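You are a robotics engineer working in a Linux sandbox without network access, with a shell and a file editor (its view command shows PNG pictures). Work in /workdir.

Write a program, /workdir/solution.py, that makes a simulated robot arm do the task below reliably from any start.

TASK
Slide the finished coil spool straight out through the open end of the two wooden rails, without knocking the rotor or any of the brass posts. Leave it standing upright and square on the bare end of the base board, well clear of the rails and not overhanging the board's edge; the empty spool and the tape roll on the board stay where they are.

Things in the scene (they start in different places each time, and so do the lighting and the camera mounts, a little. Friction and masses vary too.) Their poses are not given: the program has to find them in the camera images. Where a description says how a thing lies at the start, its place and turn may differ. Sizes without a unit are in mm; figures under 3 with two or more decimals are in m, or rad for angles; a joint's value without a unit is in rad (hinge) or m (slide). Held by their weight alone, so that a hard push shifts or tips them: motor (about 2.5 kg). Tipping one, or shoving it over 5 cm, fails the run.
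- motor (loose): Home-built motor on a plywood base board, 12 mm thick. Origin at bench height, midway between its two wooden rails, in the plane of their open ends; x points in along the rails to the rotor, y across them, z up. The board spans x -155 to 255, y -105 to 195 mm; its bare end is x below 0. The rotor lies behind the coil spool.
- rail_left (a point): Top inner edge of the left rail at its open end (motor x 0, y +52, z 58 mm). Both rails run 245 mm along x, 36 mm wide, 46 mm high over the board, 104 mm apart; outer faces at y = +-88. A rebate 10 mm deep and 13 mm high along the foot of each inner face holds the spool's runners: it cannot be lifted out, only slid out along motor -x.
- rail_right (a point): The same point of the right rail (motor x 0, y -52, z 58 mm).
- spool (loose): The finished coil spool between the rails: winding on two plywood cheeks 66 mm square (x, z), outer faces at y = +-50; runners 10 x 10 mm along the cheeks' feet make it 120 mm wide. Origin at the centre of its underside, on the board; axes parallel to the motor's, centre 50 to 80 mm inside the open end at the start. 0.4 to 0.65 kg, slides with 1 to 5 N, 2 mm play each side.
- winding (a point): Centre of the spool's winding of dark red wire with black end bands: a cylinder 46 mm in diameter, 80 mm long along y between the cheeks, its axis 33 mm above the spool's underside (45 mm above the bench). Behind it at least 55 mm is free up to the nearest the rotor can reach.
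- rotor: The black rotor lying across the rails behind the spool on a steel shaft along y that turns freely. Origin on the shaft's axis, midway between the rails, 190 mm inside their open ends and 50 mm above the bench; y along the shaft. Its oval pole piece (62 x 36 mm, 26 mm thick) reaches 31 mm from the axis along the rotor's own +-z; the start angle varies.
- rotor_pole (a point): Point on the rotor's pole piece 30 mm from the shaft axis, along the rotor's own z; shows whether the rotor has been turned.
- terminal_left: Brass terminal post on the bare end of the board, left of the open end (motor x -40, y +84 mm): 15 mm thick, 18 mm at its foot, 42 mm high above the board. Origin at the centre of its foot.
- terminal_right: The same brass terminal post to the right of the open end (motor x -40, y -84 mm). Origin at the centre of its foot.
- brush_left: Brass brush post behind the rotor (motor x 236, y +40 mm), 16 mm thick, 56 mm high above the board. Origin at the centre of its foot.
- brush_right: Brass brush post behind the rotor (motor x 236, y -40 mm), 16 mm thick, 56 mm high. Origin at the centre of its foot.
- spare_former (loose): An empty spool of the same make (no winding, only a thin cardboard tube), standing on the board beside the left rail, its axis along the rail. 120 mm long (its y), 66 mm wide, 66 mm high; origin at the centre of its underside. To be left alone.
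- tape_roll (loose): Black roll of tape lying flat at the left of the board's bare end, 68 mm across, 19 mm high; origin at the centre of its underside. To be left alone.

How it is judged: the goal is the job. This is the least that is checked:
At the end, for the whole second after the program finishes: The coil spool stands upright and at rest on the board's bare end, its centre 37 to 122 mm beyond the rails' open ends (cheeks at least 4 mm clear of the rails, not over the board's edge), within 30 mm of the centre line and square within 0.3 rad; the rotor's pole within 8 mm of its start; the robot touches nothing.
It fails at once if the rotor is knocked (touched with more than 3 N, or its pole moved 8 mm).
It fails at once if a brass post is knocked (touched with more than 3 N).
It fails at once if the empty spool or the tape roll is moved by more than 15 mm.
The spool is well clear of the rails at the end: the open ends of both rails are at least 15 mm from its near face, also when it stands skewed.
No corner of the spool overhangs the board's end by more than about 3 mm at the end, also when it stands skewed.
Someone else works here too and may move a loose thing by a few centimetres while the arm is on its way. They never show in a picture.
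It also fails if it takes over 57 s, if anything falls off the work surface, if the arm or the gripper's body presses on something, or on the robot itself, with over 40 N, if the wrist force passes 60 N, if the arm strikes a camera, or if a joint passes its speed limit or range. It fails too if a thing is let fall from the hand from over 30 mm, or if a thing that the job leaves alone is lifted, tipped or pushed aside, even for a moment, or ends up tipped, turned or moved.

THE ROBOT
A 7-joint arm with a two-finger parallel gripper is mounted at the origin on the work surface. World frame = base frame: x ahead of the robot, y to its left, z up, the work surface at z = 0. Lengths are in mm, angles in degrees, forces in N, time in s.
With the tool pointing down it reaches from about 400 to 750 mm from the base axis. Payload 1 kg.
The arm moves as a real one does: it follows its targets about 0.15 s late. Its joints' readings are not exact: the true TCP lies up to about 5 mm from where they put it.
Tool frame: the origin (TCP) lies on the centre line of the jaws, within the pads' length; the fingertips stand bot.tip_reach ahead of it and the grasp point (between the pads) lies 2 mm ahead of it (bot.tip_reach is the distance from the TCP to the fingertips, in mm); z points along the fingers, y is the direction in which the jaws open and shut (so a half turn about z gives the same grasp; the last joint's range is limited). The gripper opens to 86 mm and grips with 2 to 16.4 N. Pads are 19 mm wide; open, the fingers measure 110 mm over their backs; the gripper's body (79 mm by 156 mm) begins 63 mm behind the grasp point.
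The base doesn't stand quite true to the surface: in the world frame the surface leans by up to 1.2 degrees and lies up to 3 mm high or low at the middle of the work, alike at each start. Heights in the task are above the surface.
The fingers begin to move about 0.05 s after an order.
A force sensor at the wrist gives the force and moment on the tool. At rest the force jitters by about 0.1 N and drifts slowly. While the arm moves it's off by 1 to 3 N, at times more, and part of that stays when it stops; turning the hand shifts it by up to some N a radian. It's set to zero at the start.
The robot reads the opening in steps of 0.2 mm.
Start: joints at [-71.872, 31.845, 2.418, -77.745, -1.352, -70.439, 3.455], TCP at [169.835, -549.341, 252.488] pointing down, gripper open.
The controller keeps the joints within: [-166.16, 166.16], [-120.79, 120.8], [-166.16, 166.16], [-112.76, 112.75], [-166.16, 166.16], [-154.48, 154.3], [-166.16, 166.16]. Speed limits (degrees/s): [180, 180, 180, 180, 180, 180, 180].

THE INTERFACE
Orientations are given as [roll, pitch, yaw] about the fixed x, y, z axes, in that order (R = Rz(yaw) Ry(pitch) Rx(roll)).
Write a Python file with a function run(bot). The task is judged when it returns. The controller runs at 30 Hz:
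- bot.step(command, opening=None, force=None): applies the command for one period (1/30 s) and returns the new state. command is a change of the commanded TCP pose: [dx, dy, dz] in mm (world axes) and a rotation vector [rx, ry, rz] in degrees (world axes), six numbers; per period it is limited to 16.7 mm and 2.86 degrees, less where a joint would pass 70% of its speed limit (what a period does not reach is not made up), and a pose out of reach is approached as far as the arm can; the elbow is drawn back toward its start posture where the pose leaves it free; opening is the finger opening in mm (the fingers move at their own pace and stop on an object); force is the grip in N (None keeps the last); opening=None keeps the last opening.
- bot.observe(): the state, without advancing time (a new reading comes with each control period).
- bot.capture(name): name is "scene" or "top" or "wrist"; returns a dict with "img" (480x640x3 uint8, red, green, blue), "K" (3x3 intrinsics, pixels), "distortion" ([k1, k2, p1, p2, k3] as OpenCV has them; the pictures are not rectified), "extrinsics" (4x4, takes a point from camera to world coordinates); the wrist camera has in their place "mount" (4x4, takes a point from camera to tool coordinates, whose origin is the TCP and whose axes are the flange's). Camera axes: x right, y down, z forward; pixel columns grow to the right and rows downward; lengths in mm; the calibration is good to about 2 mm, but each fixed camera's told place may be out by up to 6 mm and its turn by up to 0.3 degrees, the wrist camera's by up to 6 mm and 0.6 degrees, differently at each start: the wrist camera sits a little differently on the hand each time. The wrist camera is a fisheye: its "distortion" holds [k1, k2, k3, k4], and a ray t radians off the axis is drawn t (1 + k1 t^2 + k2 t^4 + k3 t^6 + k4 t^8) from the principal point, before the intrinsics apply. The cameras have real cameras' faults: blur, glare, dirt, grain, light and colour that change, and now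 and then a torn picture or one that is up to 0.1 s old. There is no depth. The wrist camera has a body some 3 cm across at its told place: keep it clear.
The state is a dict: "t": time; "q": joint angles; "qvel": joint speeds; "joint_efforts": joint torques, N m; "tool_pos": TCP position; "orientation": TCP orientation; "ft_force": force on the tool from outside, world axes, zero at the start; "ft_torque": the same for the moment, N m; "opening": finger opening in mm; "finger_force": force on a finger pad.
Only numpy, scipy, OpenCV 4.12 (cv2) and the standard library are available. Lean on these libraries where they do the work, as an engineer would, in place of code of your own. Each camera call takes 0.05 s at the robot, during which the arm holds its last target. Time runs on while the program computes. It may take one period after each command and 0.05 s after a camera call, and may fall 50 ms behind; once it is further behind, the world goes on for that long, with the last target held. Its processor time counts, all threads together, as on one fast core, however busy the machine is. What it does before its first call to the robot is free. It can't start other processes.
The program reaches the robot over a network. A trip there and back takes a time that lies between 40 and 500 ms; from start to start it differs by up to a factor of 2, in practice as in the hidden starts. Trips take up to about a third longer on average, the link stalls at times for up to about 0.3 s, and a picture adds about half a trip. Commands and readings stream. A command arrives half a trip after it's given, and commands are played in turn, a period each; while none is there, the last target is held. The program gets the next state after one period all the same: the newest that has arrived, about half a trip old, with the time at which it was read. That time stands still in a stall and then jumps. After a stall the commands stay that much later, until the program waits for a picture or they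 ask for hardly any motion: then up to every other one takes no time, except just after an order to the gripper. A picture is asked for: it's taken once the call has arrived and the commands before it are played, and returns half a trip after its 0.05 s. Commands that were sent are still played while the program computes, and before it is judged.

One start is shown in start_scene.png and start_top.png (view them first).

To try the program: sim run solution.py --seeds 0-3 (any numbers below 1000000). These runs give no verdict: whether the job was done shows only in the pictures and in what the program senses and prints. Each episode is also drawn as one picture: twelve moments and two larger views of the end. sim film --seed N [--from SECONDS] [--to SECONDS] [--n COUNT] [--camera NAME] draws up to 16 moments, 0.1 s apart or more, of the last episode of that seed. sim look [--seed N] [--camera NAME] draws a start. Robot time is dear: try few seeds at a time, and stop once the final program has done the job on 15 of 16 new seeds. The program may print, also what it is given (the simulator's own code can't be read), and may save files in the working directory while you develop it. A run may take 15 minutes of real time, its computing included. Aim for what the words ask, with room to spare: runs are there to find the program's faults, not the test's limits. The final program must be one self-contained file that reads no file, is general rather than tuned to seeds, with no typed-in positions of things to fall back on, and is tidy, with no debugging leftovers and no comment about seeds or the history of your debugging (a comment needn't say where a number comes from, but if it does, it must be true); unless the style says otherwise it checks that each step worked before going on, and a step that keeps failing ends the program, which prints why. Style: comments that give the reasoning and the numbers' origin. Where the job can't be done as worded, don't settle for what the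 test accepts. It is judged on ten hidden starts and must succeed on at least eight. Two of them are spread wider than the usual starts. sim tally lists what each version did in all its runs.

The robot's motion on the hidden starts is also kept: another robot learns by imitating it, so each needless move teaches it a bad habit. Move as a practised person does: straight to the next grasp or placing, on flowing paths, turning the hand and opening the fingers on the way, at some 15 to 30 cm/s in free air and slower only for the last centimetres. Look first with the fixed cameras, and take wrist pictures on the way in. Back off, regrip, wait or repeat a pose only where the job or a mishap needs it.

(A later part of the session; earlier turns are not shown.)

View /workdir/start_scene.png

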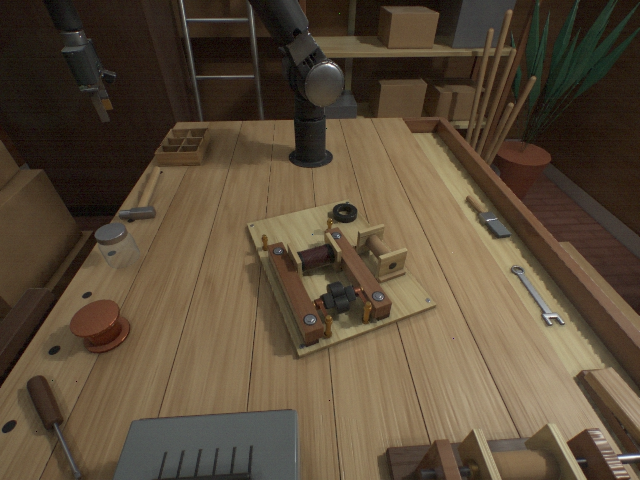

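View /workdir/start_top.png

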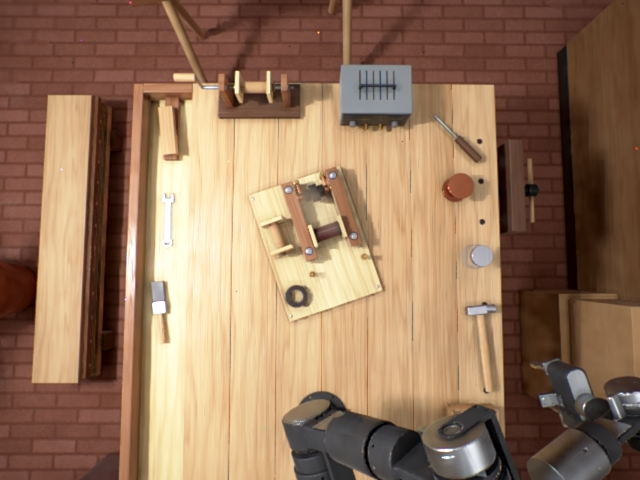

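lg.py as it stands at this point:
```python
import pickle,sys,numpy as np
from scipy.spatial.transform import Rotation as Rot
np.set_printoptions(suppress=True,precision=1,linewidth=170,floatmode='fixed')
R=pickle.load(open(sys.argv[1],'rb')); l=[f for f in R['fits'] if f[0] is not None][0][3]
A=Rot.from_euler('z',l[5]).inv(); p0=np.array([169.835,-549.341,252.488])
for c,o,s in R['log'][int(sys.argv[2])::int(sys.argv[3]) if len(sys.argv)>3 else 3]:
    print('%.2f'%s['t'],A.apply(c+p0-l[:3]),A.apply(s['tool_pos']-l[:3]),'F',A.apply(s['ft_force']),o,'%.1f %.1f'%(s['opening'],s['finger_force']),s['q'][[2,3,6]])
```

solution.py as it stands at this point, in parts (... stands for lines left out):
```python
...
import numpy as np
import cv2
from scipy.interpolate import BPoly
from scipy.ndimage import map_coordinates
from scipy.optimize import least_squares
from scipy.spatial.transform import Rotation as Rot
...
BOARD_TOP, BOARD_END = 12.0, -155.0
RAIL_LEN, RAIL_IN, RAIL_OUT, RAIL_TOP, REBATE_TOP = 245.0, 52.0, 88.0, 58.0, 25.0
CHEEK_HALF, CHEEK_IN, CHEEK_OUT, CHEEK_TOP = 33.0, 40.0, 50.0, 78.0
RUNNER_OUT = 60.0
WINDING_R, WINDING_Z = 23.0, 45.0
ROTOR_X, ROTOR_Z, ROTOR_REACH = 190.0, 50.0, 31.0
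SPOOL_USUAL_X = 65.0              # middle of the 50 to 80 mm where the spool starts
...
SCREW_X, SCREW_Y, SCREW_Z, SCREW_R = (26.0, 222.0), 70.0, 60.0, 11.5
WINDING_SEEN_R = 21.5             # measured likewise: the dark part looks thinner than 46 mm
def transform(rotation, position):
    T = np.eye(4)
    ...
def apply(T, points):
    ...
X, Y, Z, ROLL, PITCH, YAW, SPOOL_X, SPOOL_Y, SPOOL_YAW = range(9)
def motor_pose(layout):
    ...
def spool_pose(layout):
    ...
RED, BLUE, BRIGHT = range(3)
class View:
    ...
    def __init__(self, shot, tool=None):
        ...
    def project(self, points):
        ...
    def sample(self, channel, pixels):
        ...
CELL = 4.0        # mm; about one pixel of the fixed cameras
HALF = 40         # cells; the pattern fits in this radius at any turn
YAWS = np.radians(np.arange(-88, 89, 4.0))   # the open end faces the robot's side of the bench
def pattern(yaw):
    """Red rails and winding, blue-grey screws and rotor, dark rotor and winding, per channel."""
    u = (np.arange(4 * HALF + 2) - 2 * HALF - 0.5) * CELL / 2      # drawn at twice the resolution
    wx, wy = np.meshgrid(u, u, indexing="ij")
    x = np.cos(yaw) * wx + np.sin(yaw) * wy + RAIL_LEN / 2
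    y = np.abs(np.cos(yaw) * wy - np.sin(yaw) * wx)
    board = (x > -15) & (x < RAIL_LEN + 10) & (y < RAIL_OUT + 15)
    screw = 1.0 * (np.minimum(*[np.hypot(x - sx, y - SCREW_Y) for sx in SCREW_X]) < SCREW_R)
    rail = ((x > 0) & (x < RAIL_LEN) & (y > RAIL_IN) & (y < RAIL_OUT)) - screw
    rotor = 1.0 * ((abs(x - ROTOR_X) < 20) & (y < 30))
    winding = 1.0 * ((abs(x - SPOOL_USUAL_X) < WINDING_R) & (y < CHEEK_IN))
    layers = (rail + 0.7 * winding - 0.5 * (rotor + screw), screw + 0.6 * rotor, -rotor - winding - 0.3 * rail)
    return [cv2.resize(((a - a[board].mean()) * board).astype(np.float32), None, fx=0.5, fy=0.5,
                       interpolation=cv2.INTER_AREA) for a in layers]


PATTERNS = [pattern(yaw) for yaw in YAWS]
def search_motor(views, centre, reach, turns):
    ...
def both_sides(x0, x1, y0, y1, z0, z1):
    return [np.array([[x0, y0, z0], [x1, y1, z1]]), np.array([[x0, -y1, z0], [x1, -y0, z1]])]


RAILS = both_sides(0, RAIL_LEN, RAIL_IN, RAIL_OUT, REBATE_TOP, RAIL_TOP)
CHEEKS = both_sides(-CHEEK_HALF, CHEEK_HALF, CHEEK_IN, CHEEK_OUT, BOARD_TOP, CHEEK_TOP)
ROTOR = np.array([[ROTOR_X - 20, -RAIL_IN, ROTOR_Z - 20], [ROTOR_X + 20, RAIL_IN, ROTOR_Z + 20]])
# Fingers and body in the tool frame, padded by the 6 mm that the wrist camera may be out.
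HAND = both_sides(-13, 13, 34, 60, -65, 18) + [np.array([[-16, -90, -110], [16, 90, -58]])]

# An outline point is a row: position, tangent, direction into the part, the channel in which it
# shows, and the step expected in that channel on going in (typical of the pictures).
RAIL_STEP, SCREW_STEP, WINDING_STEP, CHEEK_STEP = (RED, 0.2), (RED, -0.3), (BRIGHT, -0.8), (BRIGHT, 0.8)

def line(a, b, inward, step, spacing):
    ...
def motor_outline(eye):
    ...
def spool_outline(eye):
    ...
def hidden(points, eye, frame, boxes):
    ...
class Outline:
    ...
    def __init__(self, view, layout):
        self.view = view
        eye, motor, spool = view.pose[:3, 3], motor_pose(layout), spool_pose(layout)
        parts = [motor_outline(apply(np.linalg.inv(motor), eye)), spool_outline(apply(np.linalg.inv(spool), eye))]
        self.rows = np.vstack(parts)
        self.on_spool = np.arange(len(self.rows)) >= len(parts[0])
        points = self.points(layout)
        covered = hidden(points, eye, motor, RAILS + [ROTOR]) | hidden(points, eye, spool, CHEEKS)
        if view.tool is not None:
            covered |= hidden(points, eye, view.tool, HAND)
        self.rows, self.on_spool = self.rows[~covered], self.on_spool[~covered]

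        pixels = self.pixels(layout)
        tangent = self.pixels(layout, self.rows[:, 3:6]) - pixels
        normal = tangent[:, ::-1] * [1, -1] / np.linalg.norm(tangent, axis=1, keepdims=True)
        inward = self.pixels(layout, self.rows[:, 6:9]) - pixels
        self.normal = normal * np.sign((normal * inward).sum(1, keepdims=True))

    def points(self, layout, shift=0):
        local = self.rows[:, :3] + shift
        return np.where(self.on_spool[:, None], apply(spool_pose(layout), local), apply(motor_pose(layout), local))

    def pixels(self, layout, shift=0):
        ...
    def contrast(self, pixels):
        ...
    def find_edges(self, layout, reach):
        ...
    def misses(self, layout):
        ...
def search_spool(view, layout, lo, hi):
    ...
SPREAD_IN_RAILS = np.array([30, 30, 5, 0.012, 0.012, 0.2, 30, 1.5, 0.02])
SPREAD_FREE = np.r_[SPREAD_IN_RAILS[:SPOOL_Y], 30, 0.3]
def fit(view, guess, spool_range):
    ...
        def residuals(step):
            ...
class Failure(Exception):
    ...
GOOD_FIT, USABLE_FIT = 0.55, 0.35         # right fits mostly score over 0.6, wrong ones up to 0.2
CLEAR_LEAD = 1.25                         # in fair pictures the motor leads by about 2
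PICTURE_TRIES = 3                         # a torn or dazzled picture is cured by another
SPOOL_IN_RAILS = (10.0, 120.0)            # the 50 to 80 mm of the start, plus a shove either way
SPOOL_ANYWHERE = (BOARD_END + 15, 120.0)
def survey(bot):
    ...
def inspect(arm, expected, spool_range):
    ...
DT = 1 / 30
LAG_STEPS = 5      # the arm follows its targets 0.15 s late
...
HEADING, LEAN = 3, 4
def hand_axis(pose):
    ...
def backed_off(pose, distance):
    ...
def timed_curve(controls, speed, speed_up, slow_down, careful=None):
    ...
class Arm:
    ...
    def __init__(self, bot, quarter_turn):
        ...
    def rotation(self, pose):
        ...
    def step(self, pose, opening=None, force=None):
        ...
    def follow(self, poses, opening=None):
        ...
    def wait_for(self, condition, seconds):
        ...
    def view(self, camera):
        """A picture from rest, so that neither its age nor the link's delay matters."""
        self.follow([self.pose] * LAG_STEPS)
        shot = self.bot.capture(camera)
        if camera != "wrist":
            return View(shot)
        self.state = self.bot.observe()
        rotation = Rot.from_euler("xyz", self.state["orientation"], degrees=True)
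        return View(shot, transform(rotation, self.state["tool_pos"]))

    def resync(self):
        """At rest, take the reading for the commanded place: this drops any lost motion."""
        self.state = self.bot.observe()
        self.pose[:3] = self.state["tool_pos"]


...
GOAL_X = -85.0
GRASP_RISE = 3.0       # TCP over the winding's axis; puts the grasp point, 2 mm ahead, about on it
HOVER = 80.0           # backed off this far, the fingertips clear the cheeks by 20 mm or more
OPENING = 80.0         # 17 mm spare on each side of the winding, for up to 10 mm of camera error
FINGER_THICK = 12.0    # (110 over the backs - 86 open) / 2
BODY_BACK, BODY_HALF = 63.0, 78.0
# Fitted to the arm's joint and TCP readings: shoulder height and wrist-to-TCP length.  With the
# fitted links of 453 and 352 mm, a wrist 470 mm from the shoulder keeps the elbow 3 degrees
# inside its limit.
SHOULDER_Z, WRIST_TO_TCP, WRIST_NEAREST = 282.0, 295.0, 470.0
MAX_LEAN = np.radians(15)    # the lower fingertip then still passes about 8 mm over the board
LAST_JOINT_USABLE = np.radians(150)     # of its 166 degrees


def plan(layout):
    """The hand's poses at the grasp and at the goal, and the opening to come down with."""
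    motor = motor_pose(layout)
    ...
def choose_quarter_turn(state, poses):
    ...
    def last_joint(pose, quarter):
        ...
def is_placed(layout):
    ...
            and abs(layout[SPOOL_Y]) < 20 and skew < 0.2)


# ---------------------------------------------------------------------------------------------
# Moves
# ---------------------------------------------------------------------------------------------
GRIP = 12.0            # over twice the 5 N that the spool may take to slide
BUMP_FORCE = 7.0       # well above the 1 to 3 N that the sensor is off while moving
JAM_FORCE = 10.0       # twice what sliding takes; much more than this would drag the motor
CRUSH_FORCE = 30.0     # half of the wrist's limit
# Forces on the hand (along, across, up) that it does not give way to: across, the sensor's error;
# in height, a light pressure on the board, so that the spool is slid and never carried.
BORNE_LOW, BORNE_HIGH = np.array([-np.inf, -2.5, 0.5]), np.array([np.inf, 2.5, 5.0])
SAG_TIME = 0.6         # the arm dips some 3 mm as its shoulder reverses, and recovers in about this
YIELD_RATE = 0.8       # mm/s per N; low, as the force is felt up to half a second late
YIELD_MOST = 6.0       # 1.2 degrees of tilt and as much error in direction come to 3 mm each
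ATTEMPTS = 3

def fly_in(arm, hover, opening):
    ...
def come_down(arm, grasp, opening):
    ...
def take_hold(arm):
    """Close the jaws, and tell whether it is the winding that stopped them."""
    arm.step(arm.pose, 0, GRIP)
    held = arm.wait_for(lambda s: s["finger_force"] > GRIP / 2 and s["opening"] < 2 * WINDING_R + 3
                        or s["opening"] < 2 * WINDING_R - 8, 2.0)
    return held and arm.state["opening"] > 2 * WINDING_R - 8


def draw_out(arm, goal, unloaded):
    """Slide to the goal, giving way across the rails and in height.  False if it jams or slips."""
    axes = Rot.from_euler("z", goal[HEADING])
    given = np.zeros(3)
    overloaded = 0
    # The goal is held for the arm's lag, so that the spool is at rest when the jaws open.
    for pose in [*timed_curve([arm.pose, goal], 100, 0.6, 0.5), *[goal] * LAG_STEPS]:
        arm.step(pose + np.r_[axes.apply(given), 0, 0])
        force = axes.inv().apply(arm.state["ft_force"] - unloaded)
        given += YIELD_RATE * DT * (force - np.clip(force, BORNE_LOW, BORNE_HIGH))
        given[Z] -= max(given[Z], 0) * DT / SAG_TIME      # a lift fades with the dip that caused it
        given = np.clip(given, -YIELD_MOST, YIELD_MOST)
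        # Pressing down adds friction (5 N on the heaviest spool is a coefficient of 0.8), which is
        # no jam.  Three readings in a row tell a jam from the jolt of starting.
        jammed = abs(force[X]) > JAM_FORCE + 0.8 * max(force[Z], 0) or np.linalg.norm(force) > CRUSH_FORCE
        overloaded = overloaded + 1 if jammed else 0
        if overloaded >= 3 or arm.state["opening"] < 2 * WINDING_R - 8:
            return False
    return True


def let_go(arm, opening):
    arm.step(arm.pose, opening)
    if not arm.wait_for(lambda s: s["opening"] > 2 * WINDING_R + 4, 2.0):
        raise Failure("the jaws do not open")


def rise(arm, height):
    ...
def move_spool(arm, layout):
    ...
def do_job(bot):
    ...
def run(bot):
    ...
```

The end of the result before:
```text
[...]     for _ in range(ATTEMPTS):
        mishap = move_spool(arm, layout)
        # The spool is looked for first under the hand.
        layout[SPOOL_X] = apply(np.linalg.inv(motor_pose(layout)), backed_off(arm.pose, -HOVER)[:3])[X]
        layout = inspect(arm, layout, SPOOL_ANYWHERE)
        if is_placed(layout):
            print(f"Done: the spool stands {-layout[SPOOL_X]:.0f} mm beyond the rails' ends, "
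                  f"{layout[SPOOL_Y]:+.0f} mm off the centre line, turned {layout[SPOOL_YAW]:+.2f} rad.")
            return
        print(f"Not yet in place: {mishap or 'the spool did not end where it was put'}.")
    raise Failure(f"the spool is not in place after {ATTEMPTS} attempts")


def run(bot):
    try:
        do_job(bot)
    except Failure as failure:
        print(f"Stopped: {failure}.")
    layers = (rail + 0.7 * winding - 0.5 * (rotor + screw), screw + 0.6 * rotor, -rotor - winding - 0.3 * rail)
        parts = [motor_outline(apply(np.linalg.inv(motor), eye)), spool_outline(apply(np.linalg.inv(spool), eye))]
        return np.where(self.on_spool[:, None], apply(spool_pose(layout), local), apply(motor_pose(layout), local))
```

```bash
cd /workdir; python - <<'E'
import pickle,glob,numpy as np
print([round(float(abs(s[2]['qvel']).max()),1) for f in sorted(glob.glob('old/r_*')+glob.glob('data/r_*')) for s in pickle.load(open(f,'rb'))['shots'] if s[0]=='wrist'])
s=open('solution.py').read()
def rep(a,b):
    global s
    assert s.count(a)==1,a
    s=s.replace(a,b)
rep("# Fingers and body in the tool frame, padded by the 6 mm that the wrist camera may be out.","# Boxes in the tool frame that roughly cover what the fingers and body hide in wrist pictures.")
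rep("about 8 mm over the board","about 9 mm over the board")
rep('''        self.state = self.bot.observe()
        rotation =''','''        # After a stall of the link the newest reading may still be one of the moving arm.
        self.state = self.bot.observe()
        self.wait_for(lambda s: np.abs(s["qvel"]).max() < 5, 0.5)
        rotation =''')
rep('''    layers = (rail + 0.7 * winding - 0.5 * (rotor + screw), screw + 0.6 * rotor, -rotor - winding - 0.3 * rail)''','''    layers = (rail + 0.7 * winding - 0.5 * (rotor + screw),
              screw + 0.6 * rotor,
              -rotor - winding - 0.3 * rail)''')
rep('''        parts = [motor_outline(apply(np.linalg.inv(motor), eye)), spool_outline(''','''        parts = [motor_outline(apply(np.linalg.inv(motor), eye)),
                 spool_outline(''')
rep('''apply(spool_pose(layout), local), apply(''','''apply(spool_pose(layout), local),
                        apply(''')
rep('''    held = arm.wait_for(lambda s: s["finger_force"] > GRIP / 2 and s["opening"] < 2 * WINDING_R + 3
                        or s["opening"] < 2 * WINDING_R - 8, 2.0)
    return held and arm.state["opening"] > 2 * WINDING_R - 8''','''    closed = arm.wait_for(lambda s: s["opening"] < EMPTY_GAP
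                          or (s["opening"] < HELD_GAP and s["finger_force"] > GRIP / 2), 2.0)
    return closed and arm.state["opening"] > EMPTY_GAP''')
rep('''arm.state["opening"] < 2 * WINDING_R - 8:''','''arm.state["opening"] < EMPTY_GAP:''')
rep('''s["opening"] > 2 * WINDING_R + 4''','''s["opening"] > HELD_GAP''')
rep("BUMP_FORCE = 7.0","EMPTY_GAP, HELD_GAP = 38.0, 50.0    # an opening between these is that of the 46 mm winding\nBUMP_FORCE = 7.0")
rep("so that the spool is slid and never carried.","so that the spool is slid, not carried.")
open('solution.py','w').write(s)
E
mv data/r_* old/; cat solution.py wrap.txt > dev.py
(cat dev.py; echo "LAST_JOINT_USABLE=1.0") > dev2.py; sim run dev2.py --seeds 14
(cat dev.py; echo "MAX_LEAN=0.06") > dev2.py; sim run dev2.py --seeds 9; python lg.py $(ls data/r_*|tail -1) 155; sim tally | tail -3
```

```text
[1.8, 0.8, 0.7, 1.6, 0.3, 0.7, 0.6, 0.7, 1.7, 0.8, 1.0, 0.7, 0.5, 1.4, 0.7, 0.7, 0.5, 0.7, 0.5, 0.9, 1.6, 1.8, 0.8, 0.7]
seed 14: ran (11.42 s, 0.54 s of it while the program computed)
  peaks (forces smoothed over 0.04 s; joint_speed as a share of its limit): {'wrist_N': 8.71, 'joint_speed': 0.27}
  printed:
    Done: the spool stands 84 mm beyond the rails' ends, +0 mm off the centre line, turned -0.00 rad.
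    F [ 486.4 -128.1   -2.1   -0.2    0.1   20.7   68.7    0.9    0.2] 0.76
    F [ 483.6 -128.1    0.9    0.2    0.0   20.7   66.6    0.2    0.0] 0.83
    W [ 488.9 -135.9    1.5   -0.3    0.6   20.3   68.5    2.9    0.0] 0.65
    W [ 491.7 -137.7    2.1   -1.0    0.6   20.4  -83.6    0.4   -0.0] 0.61
    data/r_1799217317890.pkl
seed 14 drawn, picture: /workdir/pics/film_24_14.png
1 run
seed 9: ran (11.25 s, 0.23 s of it while the program computed)
  peaks (forces smoothed over 0.04 s; joint_speed as a share of its limit): {'wrist_N': 11.13, 'joint_speed': 0.26}
  printed:
    Done: the spool stands 85 mm beyond the rails' ends, +3 mm off the centre line, turned -0.01 rad.
    F [477.5  39.9  -3.8  -0.1   0.4  15.4  70.7   0.4   0.0] 0.74
    F [468.8  37.8   1.8   0.2   0.2  15.8  69.0   0.3  -0.1] 0.83
    W [473.7  34.0   2.2   0.1   0.3  15.4  70.3   0.5   0.2] 0.72
    W [475.7  33.6   2.4   0.1   0.3  16.0 -85.1   3.4  -0.3] 0.72
    data/r_1799217336593.pkl
seed 9 drawn, picture: /workdir/pics/film_25_9.png
1 run
6.17 [70.4  1.2 45.4] [71.0  1.3 45.4] F [ 1.5 -0.3 -1.8] None 45.7 12.0 [  2.3 -92.9  85.2]
6.26 [69.4  1.2 45.3] [71.0  1.3 45.4] F [ 1.5 -0.0 -0.5] None 45.7 12.0 [  2.3 -92.8  85.2]
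6.37 [66.5  1.2 45.3] [70.9  1.3 45.4] F [ 1.9 -0.1  0.1] None 45.7 12.0 [  2.2 -92.8  85.1]
6.47 [61.1  1.2 45.3] [70.9  1.3 45.4] F [ 2.1 -0.2 -0.2] None 45.7 12.0 [  2.1 -92.8  85.0]
6.55 [53.2  1.1 45.2] [70.6  1.4 45.4] F [ 2.1  0.1 -0.2] None 45.7 12.0 [  2.0 -92.8  84.9]
6.67 [43.8  1.1 45.2] [70.0  1.3 45.4] F [5.1 1.3 9.0] None 45.7 12.0 [  1.8 -93.1  84.8]
6.77 [33.8  1.0 45.5] [66.6  1.0 45.3] F [6.3 0.2 8.6] None 45.7 12.0 [  1.5 -94.0  84.5]
6.87 [23.8  1.0 45.8] [58.6  0.5 45.3] F [ 5.9 -0.0  9.1] None 45.7 12.0 [  1.2 -95.3  84.1]
6.97 [13.8  0.9 46.1] [49.3  0.3 45.4] F [5.5 0.2 8.8] None 45.7 12.0 [  0.8 -97.0  83.8]
7.07 [ 3.8  0.9 46.2] [39.2  0.2 45.4] F [5.8 0.4 7.6] None 45.7 12.0 [  0.4 -98.7  83.3]
7.17 [-6.2  0.8 46.3] [28.9  0.2 45.5] F [ 5.0 -0.3  6.8] None 45.7 12.0 [   0.1 -100.5   82.9]
7.26 [-16.2   0.8  46.3] [19.5  0.2 45.5] F [ 4.2 -0.2  6.0] None 45.7 12.0 [  -0.3 -102.1   82.5]
7.36 [-26.2   0.7  46.2] [ 9.4  0.2 45.6] F [ 4.1 -0.9  6.0] None 45.7 12.0 [  -0.6 -103.8   82.0]
7.47 [-36.2   0.7  46.2] [-1.5  0.1 45.7] F [ 4.0 -0.1  5.7] None 45.7 12.0 [  -1.1 -105.6   81.4]
7.56 [-46.2   0.6  46.1] [-10.6   0.1  45.7] F [3.8 0.0 5.8] None 45.7 12.0 [  -1.5 -107.1   80.8]
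7.67 [-56.2   0.6  46.1] [-21.4  -0.1  45.8] F [ 4.1 -0.1  6.0] None 45.7 12.0 [  -2.4 -108.7   79.8]
7.77 [-66.2   0.5  46.1] [-31.4  -0.2  45.9] F [4.4 0.4 5.9] None 45.7 12.0 [  -3.7 -110.0   78.3]
7.86 [-74.9   0.5  46.0] [-40.6  -0.3  45.9] F [ 4.9 -0.2  4.1] None 45.7 12.0 [  -5.7 -110.8   76.0]
7.97 [-81.0   0.4  45.8] [-55.8   1.0  46.3] F [ 0.4 -0.4 -3.9] None 45.7 12.0 [  -9.2 -111.8   72.0]
8.07 [-84.1   0.4  45.5] [-66.6   1.5  46.4] F [ 1.3 -0.3 -4.2] None 45.7 12.0 [ -13.1 -112.2   67.5]
8.17 [-84.8   0.4  45.2] [-74.0   1.7  46.3] F [ 0.1  0.0 -3.2] None 45.7 12.0 [ -16.7 -112.4   63.3]
8.27 [-84.8   0.4  44.9] [-78.4   1.4  46.2] F [ 1.3 -0.5 -2.9] None 45.7 12.0 [ -19.4 -112.4   60.0]
8.37 [-84.8   0.4  44.6] [-80.9   1.3  46.2] F [ 1.2 -0.0 -1.7] None 45.7 12.0 [ -21.0 -112.4   58.2]
8.47 [-84.8   0.4  44.6] [-81.5   1.2  46.1] F [2.4 0.8 1.1] None 45.7 12.0 [ -21.6 -112.3   57.3]
8.56 [-84.8   0.4  44.6] [-81.6   1.2  46.1] F [2.9 1.7 4.0] None 45.7 12.0 [ -21.8 -112.3   57.1]
8.67 [-84.8   0.4  44.7] [-86.2   0.4  44.8] F [-0.3 -0.3 -0.8] None 55.7 0.0 [ -22.0 -112.6   56.9]
8.77 [-84.7   0.4  47.3] [-86.5   0.7  44.5] F [ 0.5  0.3 -0.2] None 72.7 0.0 [ -22.0 -112.6   56.9]
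8.86 [-84.1   0.4  56.9] [-87.1   0.5  44.3] F [ 0.3 -0.5 -0.7] None 79.0 0.0 [ -22.0 -112.7   56.9]
8.97 [-83.1   0.4  73.1] [-86.9   0.8  44.4] F [ 0.0  0.2 -0.8] None 79.9 0.0 [ -22.0 -112.6   56.9]
9.06 [-82.1   0.4  91.1] [-88.9   1.0  45.5] F [-0.2 -0.3 -1.7] None 79.9 0.0 [ -22.3 -112.6   57.0]
9.16 [-81.0   0.4 108.3] [-89.5   1.2  54.1] F [ 0.1  0.7 -1.2] None 79.9 0.0 [ -23.0 -112.3   57.6]
9.26 [-80.3   0.4 120.4] [-86.2   0.8  70.1] F [-0.2 -0.5 -0.7] None 79.9 0.0 [ -24.1 -111.4   58.5]
9.37 [-80.0   0.4 125.0] [-85.0   1.1  88.6] F [ 0.5  0.2 -0.9] None 79.9 0.0 [ -25.3 -110.5   59.6]
9.47 [-80.0   0.4 125.3] [-83.6   1.1 104.9] F [-0.2 -0.9 -0.9] None 79.9 0.0 [ -26.4 -109.6   60.5]
9.56 [-80.0   0.4 125.3] [-82.7   1.0 115.6] F [-0.2 -0.6 -0.1] None 79.9 0.0 [ -27.0 -108.9   61.1]
version 9, dev2.py: 1 runs, on seeds 14; peak wrist force 9 N, highest fall 0 mm, largest shift of a thing to be left alone 0 mm
version 10, dev2.py: 1 runs, on seeds 9; peak wrist force 11 N, highest fall 0 mm, largest shift of a thing to be left alone 0 mm
The program as it stands hasn't run.
```

```bash
cd /workdir; sim run solution.py --seeds 100-107
```

```text
seed 100: ran (10.65 s, 0.37 s of it while the program computed)
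  peaks (forces smoothed over 0.04 s; joint_speed as a share of its limit): {'wrist_N': 12.8, 'joint_speed': 0.29}
  printed:
    Done: the spool stands 78 mm beyond the rails' ends, +4 mm off the centre line, turned +0.00 rad.
seed 101: ran (10.96 s, 0.44 s of it while the program computed)
  peaks (forces smoothed over 0.04 s; joint_speed as a share of its limit): {'wrist_N': 10.75, 'joint_speed': 0.22}
  printed:
    Done: the spool stands 81 mm beyond the rails' ends, -1 mm off the centre line, turned +0.01 rad.
seed 102: ran (10.69 s, 0.28 s of it while the program computed)
  peaks (forces smoothed over 0.04 s; joint_speed as a share of its limit): {'wrist_N': 14.07, 'joint_speed': 0.27}
  printed:
    Done: the spool stands 87 mm beyond the rails' ends, -1 mm off the centre line, turned +0.00 rad.
seed 103: ran (10.35 s, 0.15 s of it while the program computed)
  peaks (forces smoothed over 0.04 s; joint_speed as a share of its limit): {'wrist_N': 12.34, 'joint_speed': 0.19}
  printed:
    Done: the spool stands 84 mm beyond the rails' ends, +1 mm off the centre line, turned +0.01 rad.
seed 104: ran (11.22 s, 0.4 s of it while the program computed)
  peaks (forces smoothed over 0.04 s; joint_speed as a share of its limit): {'wrist_N': 12.74, 'joint_speed': 0.28}
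  printed:
    Done: the spool stands 80 mm beyond the rails' ends, +0 mm off the centre line, turned +0.00 rad.
seed 105: ran (11.02 s, 0.09 s of it while the program computed)
  peaks (forces smoothed over 0.04 s; joint_speed as a share of its limit): {'wrist_N': 10.51, 'joint_speed': 0.24}
  printed:
    Done: the spool stands 94 mm beyond the rails' ends, -1 mm off the centre line, turned +0.01 rad.
seed 106: ran (10.69 s, 0.25 s of it while the program computed)
  peaks (forces smoothed over 0.04 s; joint_speed as a share of its limit): {'wrist_N': 13.68, 'joint_speed': 0.24}
  printed:
    Done: the spool stands 75 mm beyond the rails' ends, +2 mm off the centre line, turned +0.01 rad.
seed 107: ran (10.79 s, 0.35 s of it while the program computed)
  peaks (forces smoothed over 0.04 s; joint_speed as a share of its limit): {'wrist_N': 11.68, 'joint_speed': 0.2}
  printed:
    Done: the spool stands 83 mm beyond the rails' ends, +0 mm off the centre line, turned +0.00 rad.
seed 100 drawn, picture: /workdir/pics/film_33_100.png
seed 101 drawn, picture: /workdir/pics/film_33_101.png
seed 102 drawn, picture: /workdir/pics/film_33_102.png
seed 103 drawn, picture: /workdir/pics/film_33_103.png
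seed 104 drawn, picture: /workdir/pics/film_33_104.png
seed 105 drawn, picture: /workdir/pics/film_33_105.png
seed 106 drawn, picture: /workdir/pics/film_33_106.png
seed 107 drawn, picture: /workdir/pics/film_33_107.png
8 run
```

```bash
cd /workdir; sim run solution.py --seeds 108-115; sim tally | tail -2; python - <<'E'
import cv2,glob,numpy as np
fs=[sorted(glob.glob('pics/film_*_%d.png'%s))[-1] for s in range(100,116)]
t=[cv2.resize(cv2.imread(f)[675+120:675+330,50:450],None,fx=1.25,fy=1.25) for f in fs]
cv2.imwrite('v.png',np.vstack([np.hstack(t[i:i+4]) for i in range(0,16,4)]))
t=[]
for f in fs:
    im=cv2.imread(f); a=im[60:210,50:250]; b=im[510:660,950:1150]
    t.append(cv2.resize(np.hstack([a,b]),None,fx=1.3,fy=1.3))
cv2.imwrite('v2.png',np.vstack([np.hstack(t[i:i+4]) for i in range(0,16,4)]))
E
```

View /workdir/v.png

View /workdir/v2.png

```text
seed 108: ran (10.78 s, 0.23 s of it while the program computed)
  peaks (forces smoothed over 0.04 s; joint_speed as a share of its limit): {'wrist_N': 12.81, 'joint_speed': 0.25}
  printed:
    Done: the spool stands 77 mm beyond the rails' ends, +1 mm off the centre line, turned -0.00 rad.
seed 109: ran (11.26 s, 0.36 s of it while the program computed)
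  peaks (forces smoothed over 0.04 s; joint_speed as a share of its limit): {'wrist_N': 11.8, 'joint_speed': 0.26}
  printed:
    Done: the spool stands 88 mm beyond the rails' ends, +1 mm off the centre line, turned +0.01 rad.
seed 110: ran (10.58 s, 0.17 s of it while the program computed)
  peaks (forces smoothed over 0.04 s; joint_speed as a share of its limit): {'wrist_N': 13.21, 'joint_speed': 0.24}
  printed:
    Done: the spool stands 78 mm beyond the rails' ends, -1 mm off the centre line, turned -0.00 rad.
seed 111: ran (11.23 s, 0.28 s of it while the program computed)
  peaks (forces smoothed over 0.04 s; joint_speed as a share of its limit): {'wrist_N': 12.46, 'joint_speed': 0.22}
  printed:
    Done: the spool stands 85 mm beyond the rails' ends, -1 mm off the centre line, turned -0.01 rad.
seed 112: ran (10.64 s, 0.21 s of it while the program computed)
  peaks (forces smoothed over 0.04 s; joint_speed as a share of its limit): {'wrist_N': 13.38, 'joint_speed': 0.29}
  printed:
    Done: the spool stands 88 mm beyond the rails' ends, +3 mm off the centre line, turned +0.01 rad.
seed 113: ran (11.47 s, 0.47 s of it while the program computed)
  peaks (forces smoothed over 0.04 s; joint_speed as a share of its limit): {'wrist_N': 13.23, 'joint_speed': 0.23}
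  printed:
    Done: the spool stands 86 mm beyond the rails' ends, +0 mm off the centre line, turned +0.01 rad.
seed 114: ran (10.52 s, 0.11 s of it while the program computed)
  peaks (forces smoothed over 0.04 s; joint_speed as a share of its limit): {'wrist_N': 11.31, 'joint_speed': 0.19}
  printed:
    Done: the spool stands 76 mm beyond the rails' ends, +0 mm off the centre line, turned +0.01 rad.
seed 115: ran (10.6 s, 0.24 s of it while the program computed)
  peaks (forces smoothed over 0.04 s; joint_speed as a share of its limit): {'wrist_N': 11.9, 'joint_speed': 0.19}
  printed:
    Done: the spool stands 76 mm beyond the rails' ends, +0 mm off the centre line, turned +0.01 rad.
seed 108 drawn, picture: /workdir/pics/film_41_108.png
seed 109 drawn, picture: /workdir/pics/film_41_109.png
seed 110 drawn, picture: /workdir/pics/film_41_110.png
seed 111 drawn, picture: /workdir/pics/film_41_111.png
seed 112 drawn, picture: /workdir/pics/film_41_112.png
seed 113 drawn, picture: /workdir/pics/film_41_113.png
seed 114 drawn, picture: /workdir/pics/film_41_114.png
seed 115 drawn, picture: /workdir/pics/film_41_115.png
8 run
version 10, dev2.py: 1 runs, on seeds 9; peak wrist force 11 N, highest fall 0 mm, largest shift of a thing to be left alone 0 mm
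version 11, solution.py as it stands: 16 runs, on seeds 100-115; peak wrist force 14 N, highest fall 0 mm, largest shift of a thing to be left alone 0 mm
```

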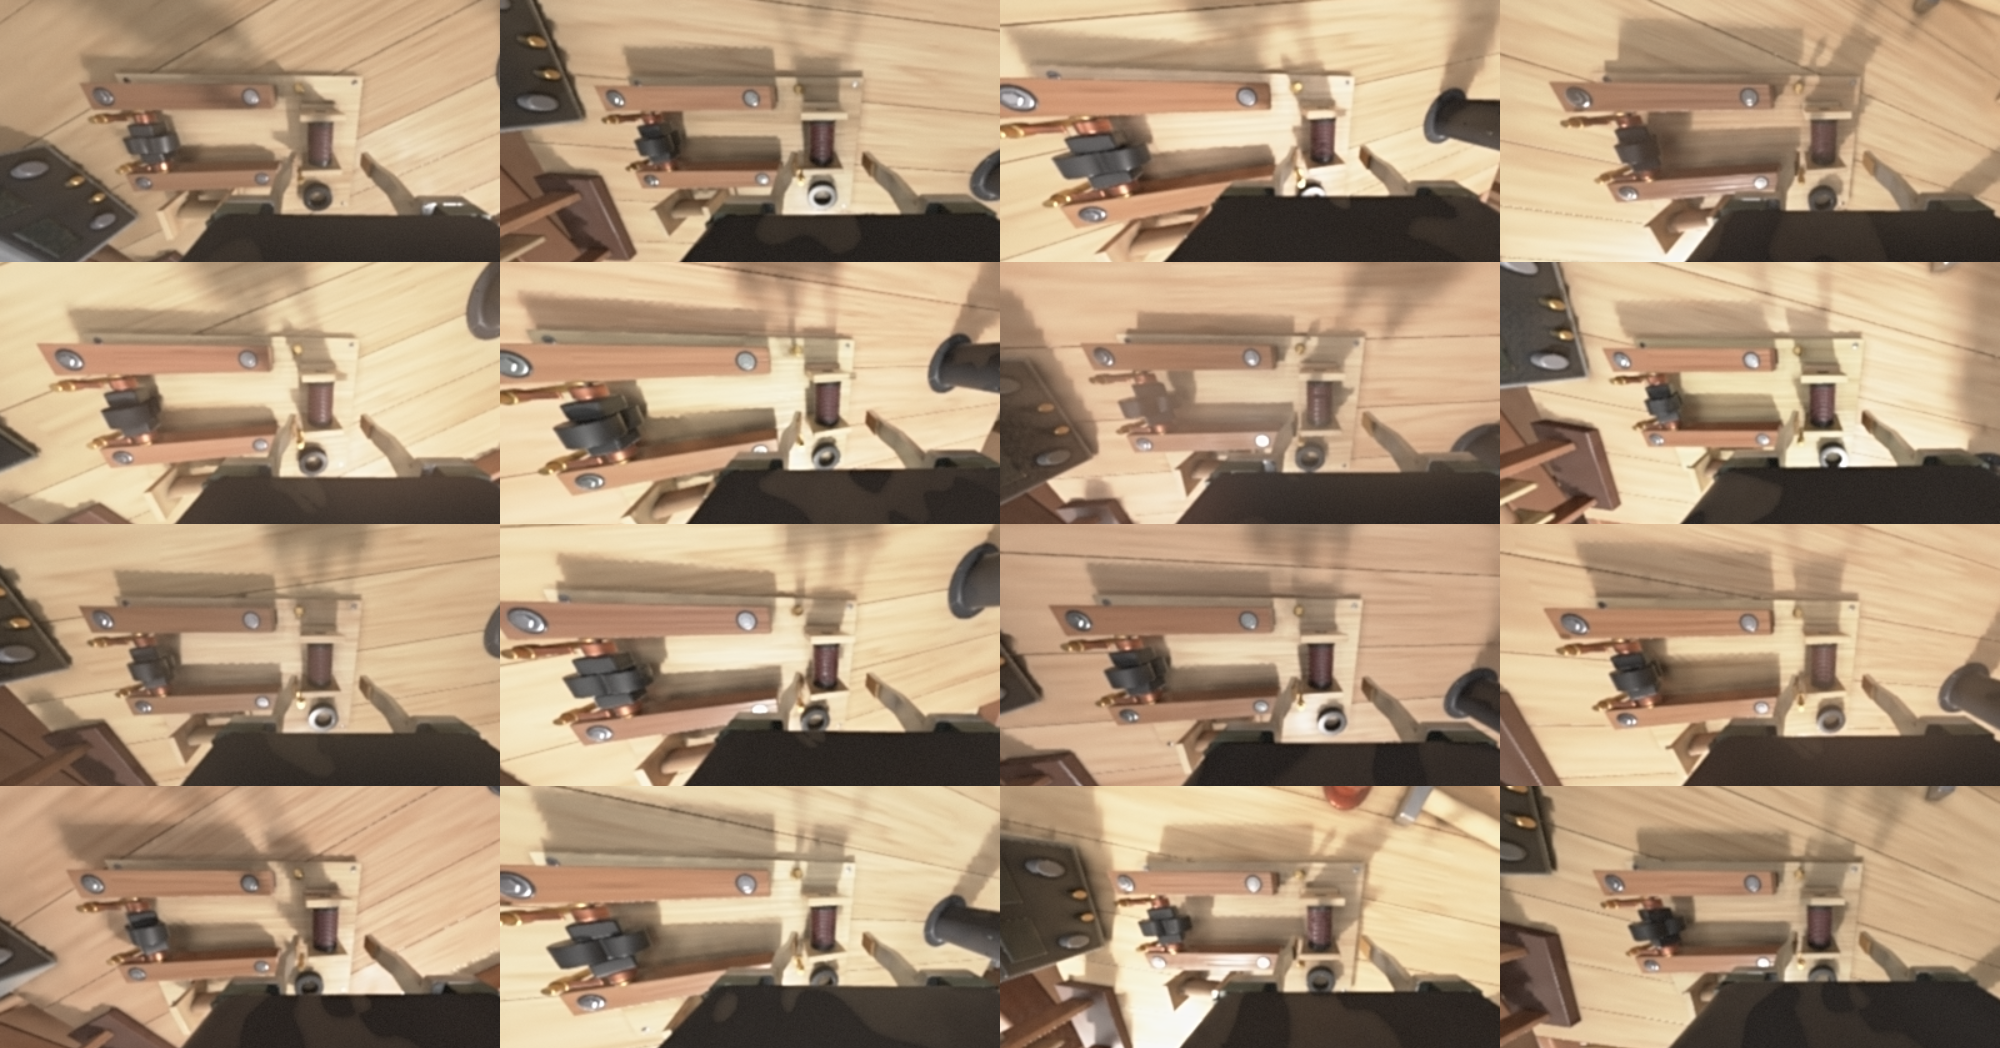

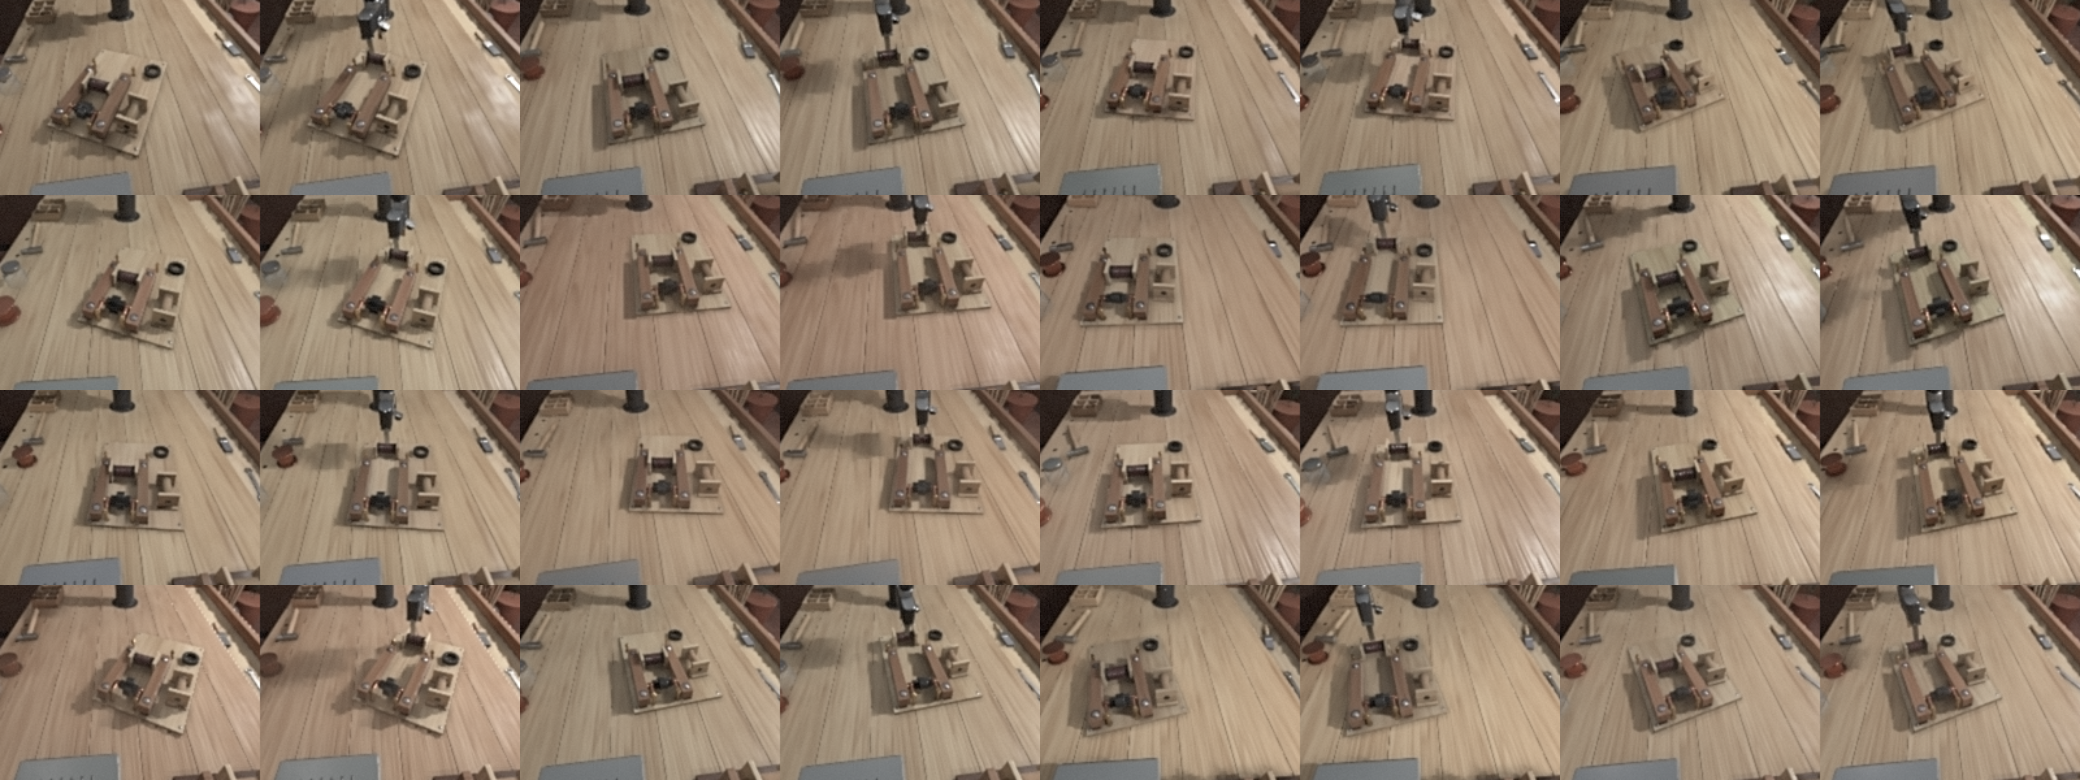

